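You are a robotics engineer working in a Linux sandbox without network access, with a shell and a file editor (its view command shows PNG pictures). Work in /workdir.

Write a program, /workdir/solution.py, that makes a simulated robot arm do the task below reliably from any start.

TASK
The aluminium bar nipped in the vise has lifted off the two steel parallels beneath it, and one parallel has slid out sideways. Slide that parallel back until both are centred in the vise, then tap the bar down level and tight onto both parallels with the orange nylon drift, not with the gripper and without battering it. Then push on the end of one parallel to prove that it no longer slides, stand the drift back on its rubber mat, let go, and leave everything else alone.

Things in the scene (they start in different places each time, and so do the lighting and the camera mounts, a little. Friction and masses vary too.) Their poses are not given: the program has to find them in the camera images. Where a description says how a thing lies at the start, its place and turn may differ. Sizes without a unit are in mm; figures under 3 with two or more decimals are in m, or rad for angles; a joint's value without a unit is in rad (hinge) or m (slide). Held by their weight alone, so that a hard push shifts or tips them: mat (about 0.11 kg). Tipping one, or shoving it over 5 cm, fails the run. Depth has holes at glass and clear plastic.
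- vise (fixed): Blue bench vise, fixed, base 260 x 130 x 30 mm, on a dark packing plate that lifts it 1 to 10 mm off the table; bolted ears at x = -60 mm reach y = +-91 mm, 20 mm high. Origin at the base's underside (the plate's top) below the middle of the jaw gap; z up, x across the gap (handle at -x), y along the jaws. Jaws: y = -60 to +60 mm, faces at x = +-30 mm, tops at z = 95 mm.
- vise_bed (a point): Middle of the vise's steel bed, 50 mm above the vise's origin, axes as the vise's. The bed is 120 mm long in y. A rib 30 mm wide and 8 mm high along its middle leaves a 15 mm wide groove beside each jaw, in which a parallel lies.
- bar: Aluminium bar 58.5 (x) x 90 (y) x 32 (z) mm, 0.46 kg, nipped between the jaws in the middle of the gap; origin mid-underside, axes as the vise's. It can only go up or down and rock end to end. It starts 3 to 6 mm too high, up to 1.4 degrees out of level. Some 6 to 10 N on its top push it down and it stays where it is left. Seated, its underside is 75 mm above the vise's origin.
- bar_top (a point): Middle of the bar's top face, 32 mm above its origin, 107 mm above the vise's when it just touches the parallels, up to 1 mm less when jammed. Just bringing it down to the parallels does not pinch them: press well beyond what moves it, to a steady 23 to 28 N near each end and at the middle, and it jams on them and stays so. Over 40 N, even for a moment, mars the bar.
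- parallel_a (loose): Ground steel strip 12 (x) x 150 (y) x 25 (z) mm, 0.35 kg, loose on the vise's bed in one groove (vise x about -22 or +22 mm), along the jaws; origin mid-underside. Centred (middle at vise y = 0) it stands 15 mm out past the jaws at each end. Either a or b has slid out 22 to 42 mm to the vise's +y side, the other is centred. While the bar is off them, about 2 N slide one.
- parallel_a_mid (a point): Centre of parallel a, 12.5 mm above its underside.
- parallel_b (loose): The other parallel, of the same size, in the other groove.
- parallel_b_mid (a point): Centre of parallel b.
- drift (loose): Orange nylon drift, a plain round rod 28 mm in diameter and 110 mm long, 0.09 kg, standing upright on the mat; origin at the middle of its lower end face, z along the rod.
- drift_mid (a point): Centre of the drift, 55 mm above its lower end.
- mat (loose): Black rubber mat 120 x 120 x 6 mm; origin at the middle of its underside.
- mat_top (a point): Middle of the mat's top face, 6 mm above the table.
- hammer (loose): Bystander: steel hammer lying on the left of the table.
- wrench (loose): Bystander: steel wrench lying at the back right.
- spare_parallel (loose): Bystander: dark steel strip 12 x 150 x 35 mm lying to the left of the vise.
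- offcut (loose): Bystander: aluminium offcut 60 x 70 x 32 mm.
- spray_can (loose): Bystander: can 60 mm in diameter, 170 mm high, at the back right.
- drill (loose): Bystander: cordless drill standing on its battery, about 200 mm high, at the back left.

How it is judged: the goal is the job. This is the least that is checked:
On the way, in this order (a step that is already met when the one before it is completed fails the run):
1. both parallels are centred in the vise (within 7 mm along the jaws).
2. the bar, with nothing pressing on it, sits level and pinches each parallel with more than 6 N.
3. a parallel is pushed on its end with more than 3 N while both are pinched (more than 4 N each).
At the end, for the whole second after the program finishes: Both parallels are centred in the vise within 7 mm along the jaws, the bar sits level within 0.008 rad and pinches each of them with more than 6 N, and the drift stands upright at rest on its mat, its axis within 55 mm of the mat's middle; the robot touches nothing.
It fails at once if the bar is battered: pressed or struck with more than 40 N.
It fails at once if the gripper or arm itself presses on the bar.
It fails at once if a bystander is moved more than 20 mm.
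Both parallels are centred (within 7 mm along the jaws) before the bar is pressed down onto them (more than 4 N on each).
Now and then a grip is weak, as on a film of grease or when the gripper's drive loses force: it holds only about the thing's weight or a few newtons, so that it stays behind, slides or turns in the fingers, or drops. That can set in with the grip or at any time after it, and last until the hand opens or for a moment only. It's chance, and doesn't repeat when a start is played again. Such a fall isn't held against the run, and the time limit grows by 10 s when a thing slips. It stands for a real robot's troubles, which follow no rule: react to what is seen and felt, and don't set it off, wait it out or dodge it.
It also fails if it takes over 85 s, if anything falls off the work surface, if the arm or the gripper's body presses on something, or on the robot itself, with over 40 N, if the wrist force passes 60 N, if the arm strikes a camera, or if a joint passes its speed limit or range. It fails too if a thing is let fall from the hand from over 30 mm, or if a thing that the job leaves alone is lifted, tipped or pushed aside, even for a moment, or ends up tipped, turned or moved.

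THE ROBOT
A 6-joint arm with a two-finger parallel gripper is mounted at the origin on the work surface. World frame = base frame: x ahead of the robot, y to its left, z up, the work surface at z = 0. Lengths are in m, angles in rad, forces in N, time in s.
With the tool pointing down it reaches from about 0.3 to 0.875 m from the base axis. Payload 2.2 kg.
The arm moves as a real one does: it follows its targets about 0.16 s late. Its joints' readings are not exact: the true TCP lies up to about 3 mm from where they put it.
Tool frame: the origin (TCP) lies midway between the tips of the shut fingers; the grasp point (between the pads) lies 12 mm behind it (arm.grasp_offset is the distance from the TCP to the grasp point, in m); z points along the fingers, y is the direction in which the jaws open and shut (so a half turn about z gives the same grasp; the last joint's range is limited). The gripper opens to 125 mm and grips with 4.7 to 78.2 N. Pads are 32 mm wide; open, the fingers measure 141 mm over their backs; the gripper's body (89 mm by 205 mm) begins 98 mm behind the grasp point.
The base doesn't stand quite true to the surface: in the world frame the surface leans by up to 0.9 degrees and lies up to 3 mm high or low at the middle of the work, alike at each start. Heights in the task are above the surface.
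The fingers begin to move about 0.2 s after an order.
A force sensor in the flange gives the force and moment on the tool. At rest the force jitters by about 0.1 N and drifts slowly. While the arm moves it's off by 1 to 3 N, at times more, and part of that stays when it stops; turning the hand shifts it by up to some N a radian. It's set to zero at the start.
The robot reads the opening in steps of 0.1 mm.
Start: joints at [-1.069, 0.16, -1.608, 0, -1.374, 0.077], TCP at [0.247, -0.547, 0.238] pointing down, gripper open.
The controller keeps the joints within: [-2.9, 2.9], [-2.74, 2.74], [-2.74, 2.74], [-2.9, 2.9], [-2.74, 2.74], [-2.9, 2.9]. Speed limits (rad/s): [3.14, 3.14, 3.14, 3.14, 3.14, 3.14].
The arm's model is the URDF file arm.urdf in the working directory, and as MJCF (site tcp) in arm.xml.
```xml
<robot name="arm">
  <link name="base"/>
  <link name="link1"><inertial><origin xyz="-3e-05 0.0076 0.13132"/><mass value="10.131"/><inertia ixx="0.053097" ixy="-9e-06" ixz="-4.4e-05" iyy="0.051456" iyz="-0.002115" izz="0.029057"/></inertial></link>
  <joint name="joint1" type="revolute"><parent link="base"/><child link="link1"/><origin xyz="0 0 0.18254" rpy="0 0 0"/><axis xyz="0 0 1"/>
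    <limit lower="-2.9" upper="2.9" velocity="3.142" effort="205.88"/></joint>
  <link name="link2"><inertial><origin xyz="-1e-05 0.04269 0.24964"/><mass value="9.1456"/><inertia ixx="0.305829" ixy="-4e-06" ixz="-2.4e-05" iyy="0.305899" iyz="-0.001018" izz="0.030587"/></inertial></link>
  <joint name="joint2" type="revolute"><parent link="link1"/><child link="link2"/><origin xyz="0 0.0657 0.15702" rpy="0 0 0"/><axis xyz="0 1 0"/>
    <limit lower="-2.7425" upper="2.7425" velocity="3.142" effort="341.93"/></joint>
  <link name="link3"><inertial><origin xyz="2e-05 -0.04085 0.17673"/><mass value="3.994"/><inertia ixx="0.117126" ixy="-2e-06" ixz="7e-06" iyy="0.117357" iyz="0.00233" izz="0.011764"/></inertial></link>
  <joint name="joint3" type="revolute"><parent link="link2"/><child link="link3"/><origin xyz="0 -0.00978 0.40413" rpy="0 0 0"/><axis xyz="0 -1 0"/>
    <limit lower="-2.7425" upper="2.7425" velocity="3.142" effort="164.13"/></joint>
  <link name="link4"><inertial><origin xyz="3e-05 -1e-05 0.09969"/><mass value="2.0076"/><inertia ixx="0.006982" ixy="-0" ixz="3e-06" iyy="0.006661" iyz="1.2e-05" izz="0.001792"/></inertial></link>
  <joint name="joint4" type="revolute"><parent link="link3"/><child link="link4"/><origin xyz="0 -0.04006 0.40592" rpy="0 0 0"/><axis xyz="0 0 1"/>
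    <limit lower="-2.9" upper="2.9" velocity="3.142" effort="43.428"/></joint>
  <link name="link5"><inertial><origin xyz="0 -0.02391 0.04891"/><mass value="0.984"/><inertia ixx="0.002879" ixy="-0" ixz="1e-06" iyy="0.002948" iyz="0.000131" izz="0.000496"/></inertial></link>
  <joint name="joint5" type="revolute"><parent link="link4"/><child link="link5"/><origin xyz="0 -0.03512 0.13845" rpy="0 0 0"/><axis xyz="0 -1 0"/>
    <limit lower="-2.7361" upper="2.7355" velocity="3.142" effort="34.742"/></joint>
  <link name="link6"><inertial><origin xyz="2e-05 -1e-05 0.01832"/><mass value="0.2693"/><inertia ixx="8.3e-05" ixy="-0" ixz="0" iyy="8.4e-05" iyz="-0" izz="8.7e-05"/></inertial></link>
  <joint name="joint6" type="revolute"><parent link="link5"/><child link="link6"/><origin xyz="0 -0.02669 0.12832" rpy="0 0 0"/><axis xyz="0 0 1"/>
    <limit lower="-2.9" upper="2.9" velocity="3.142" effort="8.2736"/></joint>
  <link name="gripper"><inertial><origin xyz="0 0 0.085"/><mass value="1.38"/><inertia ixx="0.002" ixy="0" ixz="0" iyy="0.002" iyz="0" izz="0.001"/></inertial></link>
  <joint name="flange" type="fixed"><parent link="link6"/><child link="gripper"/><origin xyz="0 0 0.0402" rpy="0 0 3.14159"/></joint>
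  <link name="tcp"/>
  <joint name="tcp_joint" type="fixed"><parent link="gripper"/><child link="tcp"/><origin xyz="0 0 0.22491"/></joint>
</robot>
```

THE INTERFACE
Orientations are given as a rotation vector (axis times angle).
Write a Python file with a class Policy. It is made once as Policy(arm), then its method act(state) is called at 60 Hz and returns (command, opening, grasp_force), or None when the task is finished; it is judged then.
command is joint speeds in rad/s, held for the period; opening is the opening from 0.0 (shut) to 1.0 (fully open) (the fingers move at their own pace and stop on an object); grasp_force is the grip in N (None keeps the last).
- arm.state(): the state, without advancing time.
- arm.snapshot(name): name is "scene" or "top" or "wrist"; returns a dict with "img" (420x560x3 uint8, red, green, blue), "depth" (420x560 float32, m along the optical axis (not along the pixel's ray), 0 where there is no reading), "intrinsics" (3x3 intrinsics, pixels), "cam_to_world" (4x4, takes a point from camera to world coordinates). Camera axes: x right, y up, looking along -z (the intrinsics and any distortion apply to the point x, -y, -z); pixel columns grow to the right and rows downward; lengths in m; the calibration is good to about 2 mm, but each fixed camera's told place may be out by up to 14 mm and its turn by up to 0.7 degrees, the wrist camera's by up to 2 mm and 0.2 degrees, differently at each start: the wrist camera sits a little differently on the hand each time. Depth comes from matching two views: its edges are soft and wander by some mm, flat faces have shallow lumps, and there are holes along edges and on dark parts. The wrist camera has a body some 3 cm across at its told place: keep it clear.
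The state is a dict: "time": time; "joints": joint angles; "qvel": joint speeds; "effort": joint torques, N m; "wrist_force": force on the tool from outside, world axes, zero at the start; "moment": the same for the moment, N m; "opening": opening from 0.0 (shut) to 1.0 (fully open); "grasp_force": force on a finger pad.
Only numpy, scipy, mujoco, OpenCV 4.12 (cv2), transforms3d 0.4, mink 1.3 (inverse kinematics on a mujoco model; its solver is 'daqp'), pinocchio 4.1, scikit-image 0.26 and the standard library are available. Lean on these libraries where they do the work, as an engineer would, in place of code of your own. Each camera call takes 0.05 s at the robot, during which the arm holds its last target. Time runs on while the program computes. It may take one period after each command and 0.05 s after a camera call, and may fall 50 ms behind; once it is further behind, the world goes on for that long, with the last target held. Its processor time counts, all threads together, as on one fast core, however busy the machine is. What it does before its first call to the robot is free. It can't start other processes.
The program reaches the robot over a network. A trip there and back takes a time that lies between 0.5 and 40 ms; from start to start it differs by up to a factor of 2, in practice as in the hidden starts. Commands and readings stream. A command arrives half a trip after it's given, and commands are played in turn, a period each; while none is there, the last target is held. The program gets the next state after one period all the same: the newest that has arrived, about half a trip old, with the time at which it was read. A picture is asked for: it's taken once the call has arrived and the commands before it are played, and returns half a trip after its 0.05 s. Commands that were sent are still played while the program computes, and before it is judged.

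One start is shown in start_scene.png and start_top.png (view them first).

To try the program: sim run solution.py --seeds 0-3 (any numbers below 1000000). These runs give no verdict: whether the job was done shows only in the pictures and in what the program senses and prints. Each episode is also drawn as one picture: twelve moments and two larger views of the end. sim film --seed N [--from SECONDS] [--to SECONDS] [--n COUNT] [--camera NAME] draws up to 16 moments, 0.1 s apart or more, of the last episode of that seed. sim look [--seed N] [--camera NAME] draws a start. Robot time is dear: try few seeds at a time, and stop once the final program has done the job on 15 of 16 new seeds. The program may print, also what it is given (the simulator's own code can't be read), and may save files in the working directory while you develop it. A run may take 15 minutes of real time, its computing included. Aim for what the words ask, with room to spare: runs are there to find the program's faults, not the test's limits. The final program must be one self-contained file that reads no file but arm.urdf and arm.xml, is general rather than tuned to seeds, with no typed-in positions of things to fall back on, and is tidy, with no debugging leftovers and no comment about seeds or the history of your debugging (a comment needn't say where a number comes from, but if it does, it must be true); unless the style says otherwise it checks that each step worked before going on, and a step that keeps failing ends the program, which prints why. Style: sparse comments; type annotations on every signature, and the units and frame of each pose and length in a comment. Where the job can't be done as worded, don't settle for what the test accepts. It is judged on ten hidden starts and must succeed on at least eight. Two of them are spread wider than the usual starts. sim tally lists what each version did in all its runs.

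View /workdir/start_scene.png

View /workdir/start_top.png

```bash
cd /workdir; ls -la; cat arm.xml; sim --help; sim run --help; sim film --help; sim look --help; nproc
```

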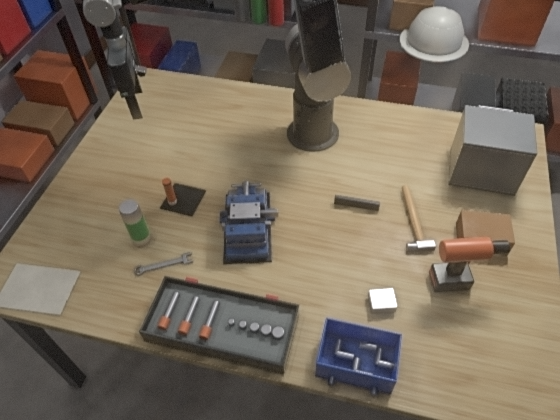

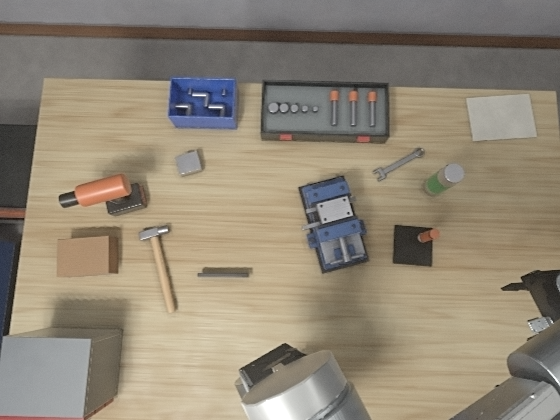

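```text
total 632
drwxr-xr-x  3 agent agent   4096 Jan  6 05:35 .
drwxr-xr-x 23 root  root    4096 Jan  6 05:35 ..
-rw-r--r--  1 agent agent   3061 Jan  1  1970 arm.urdf
-rw-r--r--  1 agent agent   2096 Jan  1  1970 arm.xml
drwxr-xr-x  2 agent agent   4096 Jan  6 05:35 pics
-rw-r--r--  1 agent agent 316179 Jan  1  1970 start_scene.png
-rw-r--r--  1 agent agent 303124 Jan  1  1970 start_top.png
<mujoco model="arm">
  <compiler angle="radian" eulerseq="XYZ"/>
  <worldbody>
    <body name="link1" pos="0 0 0.18254" euler="0 0 0">
      <joint name="joint1" axis="0 0 1" range="-2.9 2.9" armature="5.01"/>
      <inertial pos="-3e-05 0.0076 0.13132" mass="10.131" fullinertia="0.053097 0.051456 0.029057 -9e-06 -4.4e-05 -0.002115"/>
      <body name="link2" pos="0 0.0657 0.15702" euler="0 0 0">
        <joint name="joint2" axis="0 1 0" range="-2.7425 2.7425" armature="8.65"/>
        <inertial pos="-1e-05 0.04269 0.24964" mass="9.1456" fullinertia="0.305829 0.305899 0.030587 -4e-06 -2.4e-05 -0.001018"/>
        <body name="link3" pos="0 -0.00978 0.40413" euler="0 0 0">
          <joint name="joint3" axis="0 -1 0" range="-2.7425 2.7425" armature="2.92"/>
          <inertial pos="2e-05 -0.04085 0.17673" mass="3.994" fullinertia="0.117126 0.117357 0.011764 -2e-06 7e-06 0.00233"/>
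          <body name="link4" pos="0 -0.04006 0.40592" euler="0 0 0">
            <joint name="joint4" axis="0 0 1" range="-2.9 2.9" armature="0.319"/>
            <inertial pos="3e-05 -1e-05 0.09969" mass="2.0076" fullinertia="0.006982 0.006661 0.001792 -0 3e-06 1.2e-05"/>
            <body name="link5" pos="0 -0.03512 0.13845" euler="0 0 0">
              <joint name="joint5" axis="0 -1 0" range="-2.7361 2.7355" armature="0.213"/>
              <inertial pos="0 -0.02391 0.04891" mass="0.984" fullinertia="0.002879 0.002948 0.000496 -0 1e-06 0.000131"/>
              <body name="link6" pos="0 -0.02669 0.12832" euler="0 0 0">
                <joint name="joint6" axis="0 0 1" range="-2.9 2.9" armature="0.0207"/>
                <inertial pos="2e-05 -1e-05 0.01832" mass="0.2693" fullinertia="8.3e-05 8.4e-05 8.7e-05 -0 0 -0"/>
                <body name="gripper" pos="0 0 0.0402" euler="0 0 3.14159">
                  <inertial pos="0 0 0.085" mass="1.38" diaginertia="0.002 0.002 0.001"/>
                  <site name="tcp" pos="0 0 0.22491"/>
                </body>
              </body>
            </body>
          </body>
        </body>
      </body>
    </body>
  </worldbody>
</mujoco>usage: sim [-h] {run,look,film,tally} ...

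positional arguments:
  {run,look,film,tally}

options:
  -h, --help            show this help message and exit
usage: sim run [-h] [--seeds SEEDS] [--film] program

positional arguments:
  program

options:
  -h, --help     show this help message and exit
  --seeds SEEDS
  --film
usage: sim film [-h] [--seed SEED] [--from START] [--to STOP] [--n N]
                [--camera CAMERA]

options:
  -h, --help       show this help message and exit
  --seed SEED
  --from START
  --to STOP
  --n N
  --camera CAMERA
usage: sim look [-h] [--seed SEED] [--camera CAMERA]

options:
  -h, --help       show this help message and exit
  --seed SEED
  --camera CAMERA
4
```

```bash
cd /workdir; for s in 1 2 3 4 5 6; do sim look --seed $s --camera top; done; sim look --seed 1 --camera wrist; ls pics; sim tally; python -c "import matplotlib; print(matplotlib.__version__)"
```

```text
picture: /workdir/pics/look_1.png
picture: /workdir/pics/look_2.png
picture: /workdir/pics/look_3.png
picture: /workdir/pics/look_4.png
picture: /workdir/pics/look_5.png
picture: /workdir/pics/look_6.png
picture: /workdir/pics/look_7.png
look_1.png
look_2.png
look_3.png
look_4.png
look_5.png
look_6.png
look_7.png
no runs yet
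Traceback (most recent call last):
  File "<string>", line 1, in <module>
    import matplotlib; print(matplotlib.__version__)
    ^^^^^^^^^^^^^^^^^
ModuleNotFoundError: No module named 'matplotlib'
```

```bash
cd /workdir; python -c "
import cv2,numpy as np
a=[cv2.imread(f'pics/look_{i}.png') for i in range(1,8)]
print([x.shape for x in a])
cv2.imwrite('m.png',np.vstack([np.hstack(a[:3]),np.hstack(a[3:6])]))"
```

View /workdir/m.png

View /workdir/pics/look_7.png

```text
[(420, 560, 3), (420, 560, 3), (420, 560, 3), (420, 560, 3), (420, 560, 3), (420, 560, 3), (420, 560, 3)]
```

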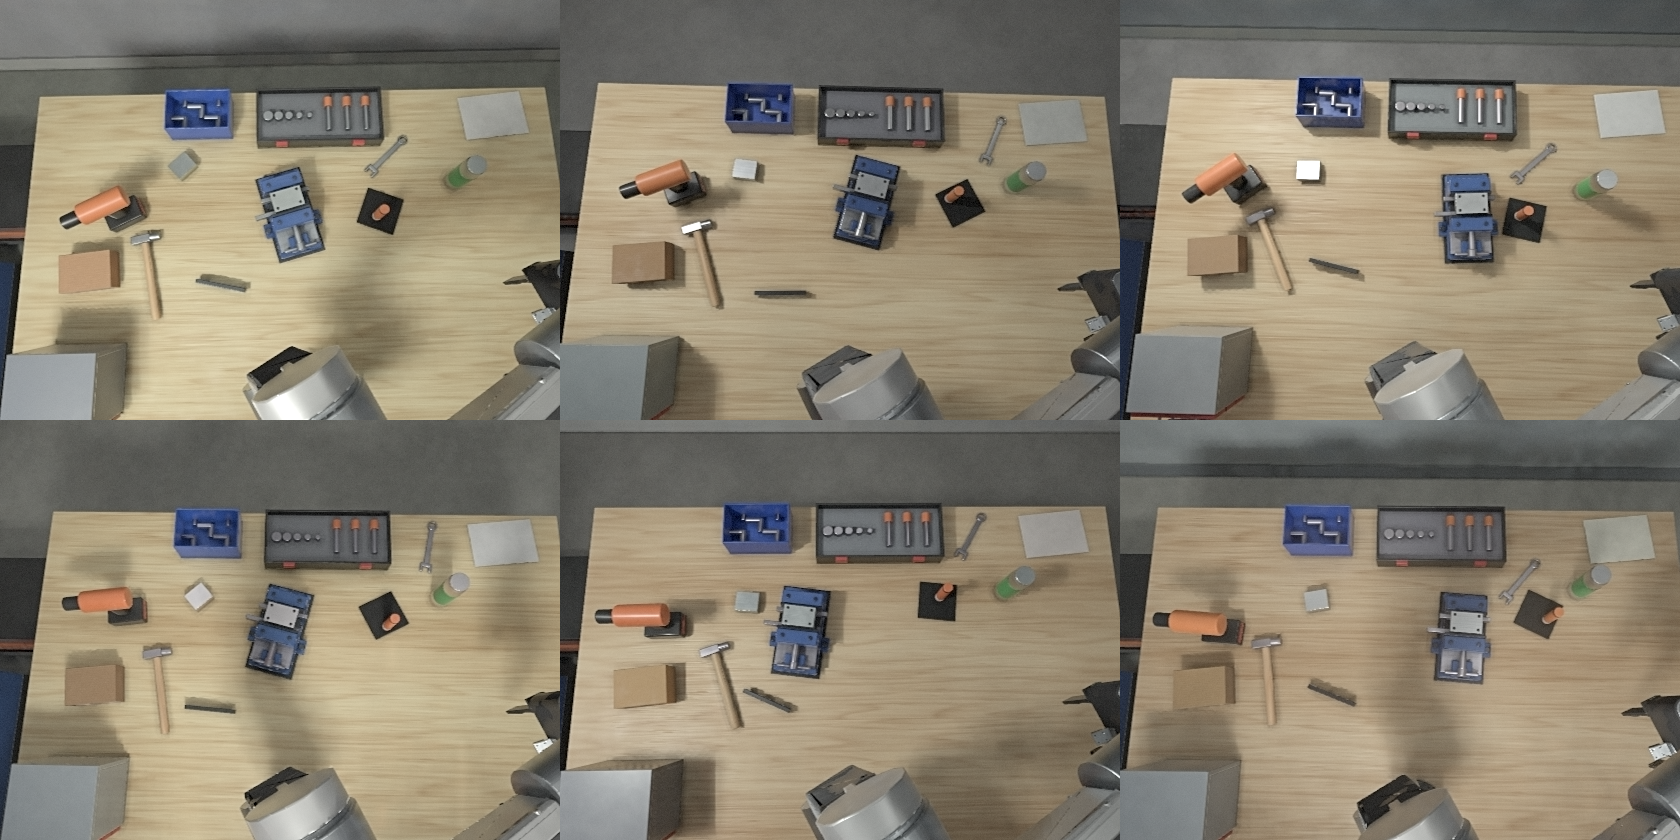

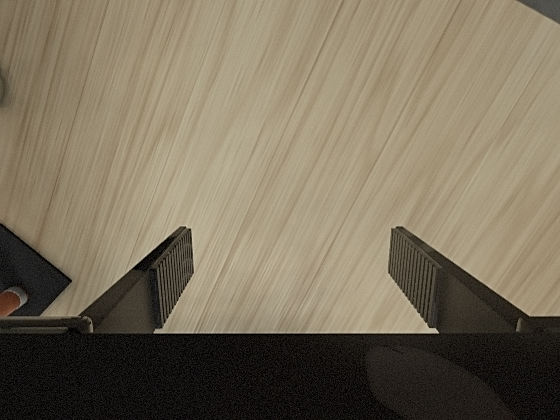

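```bash
cd /workdir; mkdir -p dev data; cat > dev/probe0.py <<'E'
import numpy as np, pickle, time, os
class Policy:
    def __init__(s, arm): s.arm=arm
    def act(s, st):
        d={n:s.arm.snapshot(n) for n in ('top','scene','wrist')}
        d['st']=st
        print(st, s.arm.grasp_offset, [a for a in dir(s.arm) if a[0]!='_'])
        pickle.dump(d,open(f'/workdir/data/start_{time.time():.2f}.pkl','wb'))
        return None
E
time sim run dev/probe0.py --seeds 1-3; ls data
```

```text
seed 1: ran (1.46 s)
  peaks (forces smoothed over 0.04 s; joint_speed as a share of its limit): {'wrist_N': 0.14, 'joint_speed': 0.0}
  printed:
    {'time': 0.0, 'joints': array([-1.06936556,  0.16656884, -1.60787957,  0.00236969, -1.37361159,
            0.07670675]), 'qvel': array([-3.55665136e-05,  5.58994396e-04, -2.60418929e-03, -4.01482473e-04,
            3.54748799e-03,  2.42951386e-03]), 'effort': array([ 4.62200662e-01, -4.03086222e+01,  3.38312846e+01, -1.82146572e+00,
           -2.75302199e-02,  3.01676325e-02]), 'wrist_force': array([0., 0., 0.]), 'moment': array([0.01236056, 0.0082399 , 0.00465759]), 'grasp_force': 0.0, 'opening': 0.9996241202815098} 0.0115 ['Unreachable', 'grasp_offset', 'snapshot', 'state']
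seed 2: ran (1.46 s)
  peaks (forces smoothed over 0.04 s; joint_speed as a share of its limit): {'wrist_N': 0.14, 'joint_speed': 0.0}
  printed:
    {'time': 0.0, 'joints': array([-1.06934241,  0.16656943, -1.60786851,  0.0023852 , -1.3736303 ,
            0.07672055]), 'qvel': array([-0.00043506, -0.00144112,  0.00216858,  0.00088768,  0.00199524,
           -0.00272126]), 'effort': array([ 4.55317772e-01, -4.03370715e+01,  3.38140496e+01, -1.82690212e+00,
           -6.02661854e-02, -2.31357929e-02]), 'wrist_force': array([0., 0., 0.]), 'moment': array([-0.00018975,  0.00179572,  0.00135414]), 'grasp_force': 0.0, 'opening': 0.9996241202815098} 0.0115 ['Unreachable', 'grasp_offset', 'snapshot', 'state']
seed 3: ran (1.46 s)
  peaks (forces smoothed over 0.04 s; joint_speed as a share of its limit): {'wrist_N': 0.14, 'joint_speed': 0.0}
  printed:
    {'time': 0.0, 'joints': array([-1.06935909,  0.16656634, -1.60788569,  0.00238325, -1.37358844,
            0.07669769]), 'qvel': array([-0.00096263,  0.00159489,  0.00048199,  0.00152538, -0.00057873,
           -0.00196896]), 'effort': array([ 4.28305121e-01, -4.03848691e+01,  3.38067786e+01, -1.79069335e+00,
           -4.50362128e-02, -4.51574688e-03]), 'wrist_force': array([0., 0., 0.]), 'moment': array([-0.00973078,  0.00152411,  0.00741802]), 'grasp_force': 0.0, 'opening': 0.9996241202815098} 0.0115 ['Unreachable', 'grasp_offset', 'snapshot', 'state']
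3 run
start_1799213783.37.pkl
start_1799213783.40.pkl

real	0m2.859s
user	0m0.021s
sys	0m0.012s
```

```bash
cd /workdir; cat > dev/a.py <<'E'
import pickle,glob,numpy as np,mujoco,cv2
np.set_printoptions(precision=4,suppress=True)
m=mujoco.MjModel.from_xml_path('arm.xml');d=mujoco.MjData(m)
for f in sorted(glob.glob('data/start*')):
    D=pickle.load(open(f,'rb'))
    d.qpos[:]=D['st']['joints'];mujoco.mj_kinematics(m,d)
    T=np.eye(4);T[:3,:3]=d.site_xmat[0].reshape(3,3);T[:3,3]=d.site_xpos[0]
    print(T)
    print(np.linalg.inv(T)@D['wrist']['cam_to_world'])
    for n in('top','scene','wrist'): print(n,D[n].keys(),D[n]['intrinsics'],D[n]['cam_to_world'])
ims=[]
for n in ('top','scene'):
    s=D[n];K=s['intrinsics'];z=s['depth'];v,u=np.mgrid[:420,:560]
    P=np.stack([(u-K[0,2])/K[0,0]*z,-(v-K[1,2])/K[1,1]*z,-z],-1)@s['cam_to_world'][:3,:3].T+s['cam_to_world'][:3,3]
    h=cv2.applyColorMap(np.clip((P[...,2]+.02)/.16*255,0,255).astype('u1'),cv2.COLORMAP_TURBO);h[z==0]=0
    ims.append(np.hstack([s['img'][...,::-1],h]))
cv2.imwrite('m.png',cv2.resize(np.vstack(ims),None,fx=1.5,fy=1.5))
E
python dev/a.py
```

View /workdir/m.png

```text
[[ 0.4116 -0.9113 -0.0011  0.2477]
 [-0.9113 -0.4116  0.0068 -0.5456]
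 [-0.0066 -0.0018 -1.      0.2344]
 [ 0.      0.      0.      1.    ]]
[[-0.0015  0.9722  0.2342  0.076 ]
 [ 1.      0.0016 -0.0001 -0.0093]
 [-0.0005  0.2342 -0.9722 -0.2054]
 [ 0.      0.      0.      1.    ]]
top dict_keys(['img', 'depth', 'intrinsics', 'cam_to_world']) [[401.0002   0.     288.0782]
 [  0.     401.0002 213.373 ]
 [  0.       0.       1.    ]] [[-0.0196  0.9823 -0.1862  0.2857]
 [-0.9998 -0.0187  0.0066  0.0511]
 [ 0.003   0.1863  0.9825  1.2365]
 [ 0.      0.      0.      1.    ]]
scene dict_keys(['img', 'depth', 'intrinsics', 'cam_to_world']) [[494.4452   0.     284.4654]
 [  0.     494.4452 214.8275]
 [  0.       0.       1.    ]] [[-0.2278 -0.7744  0.5903  1.3824]
 [ 0.9737 -0.1797  0.1401  0.2541]
 [-0.0024  0.6067  0.7949  1.2589]
 [ 0.      0.      0.      1.    ]]
wrist dict_keys(['img', 'depth', 'intrinsics', 'cam_to_world']) [[339.6428   0.     277.5745]
 [  0.     339.6428 207.8154]
 [  0.       0.       1.    ]] [[-0.912   0.3985  0.0975  0.2877]
 [-0.4103 -0.885  -0.22   -0.6125]
 [-0.0014 -0.2407  0.9706  0.4394]
 [ 0.      0.      0.      1.    ]]
[[ 0.4116 -0.9113 -0.0011  0.2478]
 [-0.9113 -0.4116  0.0068 -0.5456]
 [-0.0066 -0.0018 -1.      0.2344]
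 [ 0.      0.      0.      1.    ]]
[[-0.0015  0.9722  0.2342  0.076 ]
 [ 1.      0.0016 -0.0001 -0.0093]
 [-0.0005  0.2342 -0.9722 -0.2054]
 [ 0.      0.      0.      1.    ]]
top dict_keys(['img', 'depth', 'intrinsics', 'cam_to_world']) [[401.0002   0.     288.0782]
 [  0.     401.0002 213.373 ]
 [  0.       0.       1.    ]] [[ 0.0131  0.9827 -0.1849  0.3041]
 [-0.9992  0.02    0.0353  0.0644]
 [ 0.0384  0.1843  0.9821  1.2506]
 [ 0.      0.      0.      1.    ]]
scene dict_keys(['img', 'depth', 'intrinsics', 'cam_to_world']) [[494.4452   0.     284.4654]
 [  0.     494.4452 214.8275]
 [  0.       0.       1.    ]] [[-0.2522 -0.7726  0.5826  1.3929]
 [ 0.9675 -0.1897  0.1673  0.286 ]
 [-0.0187  0.6058  0.7954  1.2823]
 [ 0.      0.      0.      1.    ]]
wrist dict_keys(['img', 'depth', 'intrinsics', 'cam_to_world']) [[339.6428   0.     277.5745]
 [  0.     339.6428 207.8154]
 [  0.       0.       1.    ]] [[-0.912   0.3985  0.0975  0.2877]
 [-0.4103 -0.885  -0.22   -0.6125]
 [-0.0014 -0.2407  0.9706  0.4394]
 [ 0.      0.      0.      1.    ]]
```

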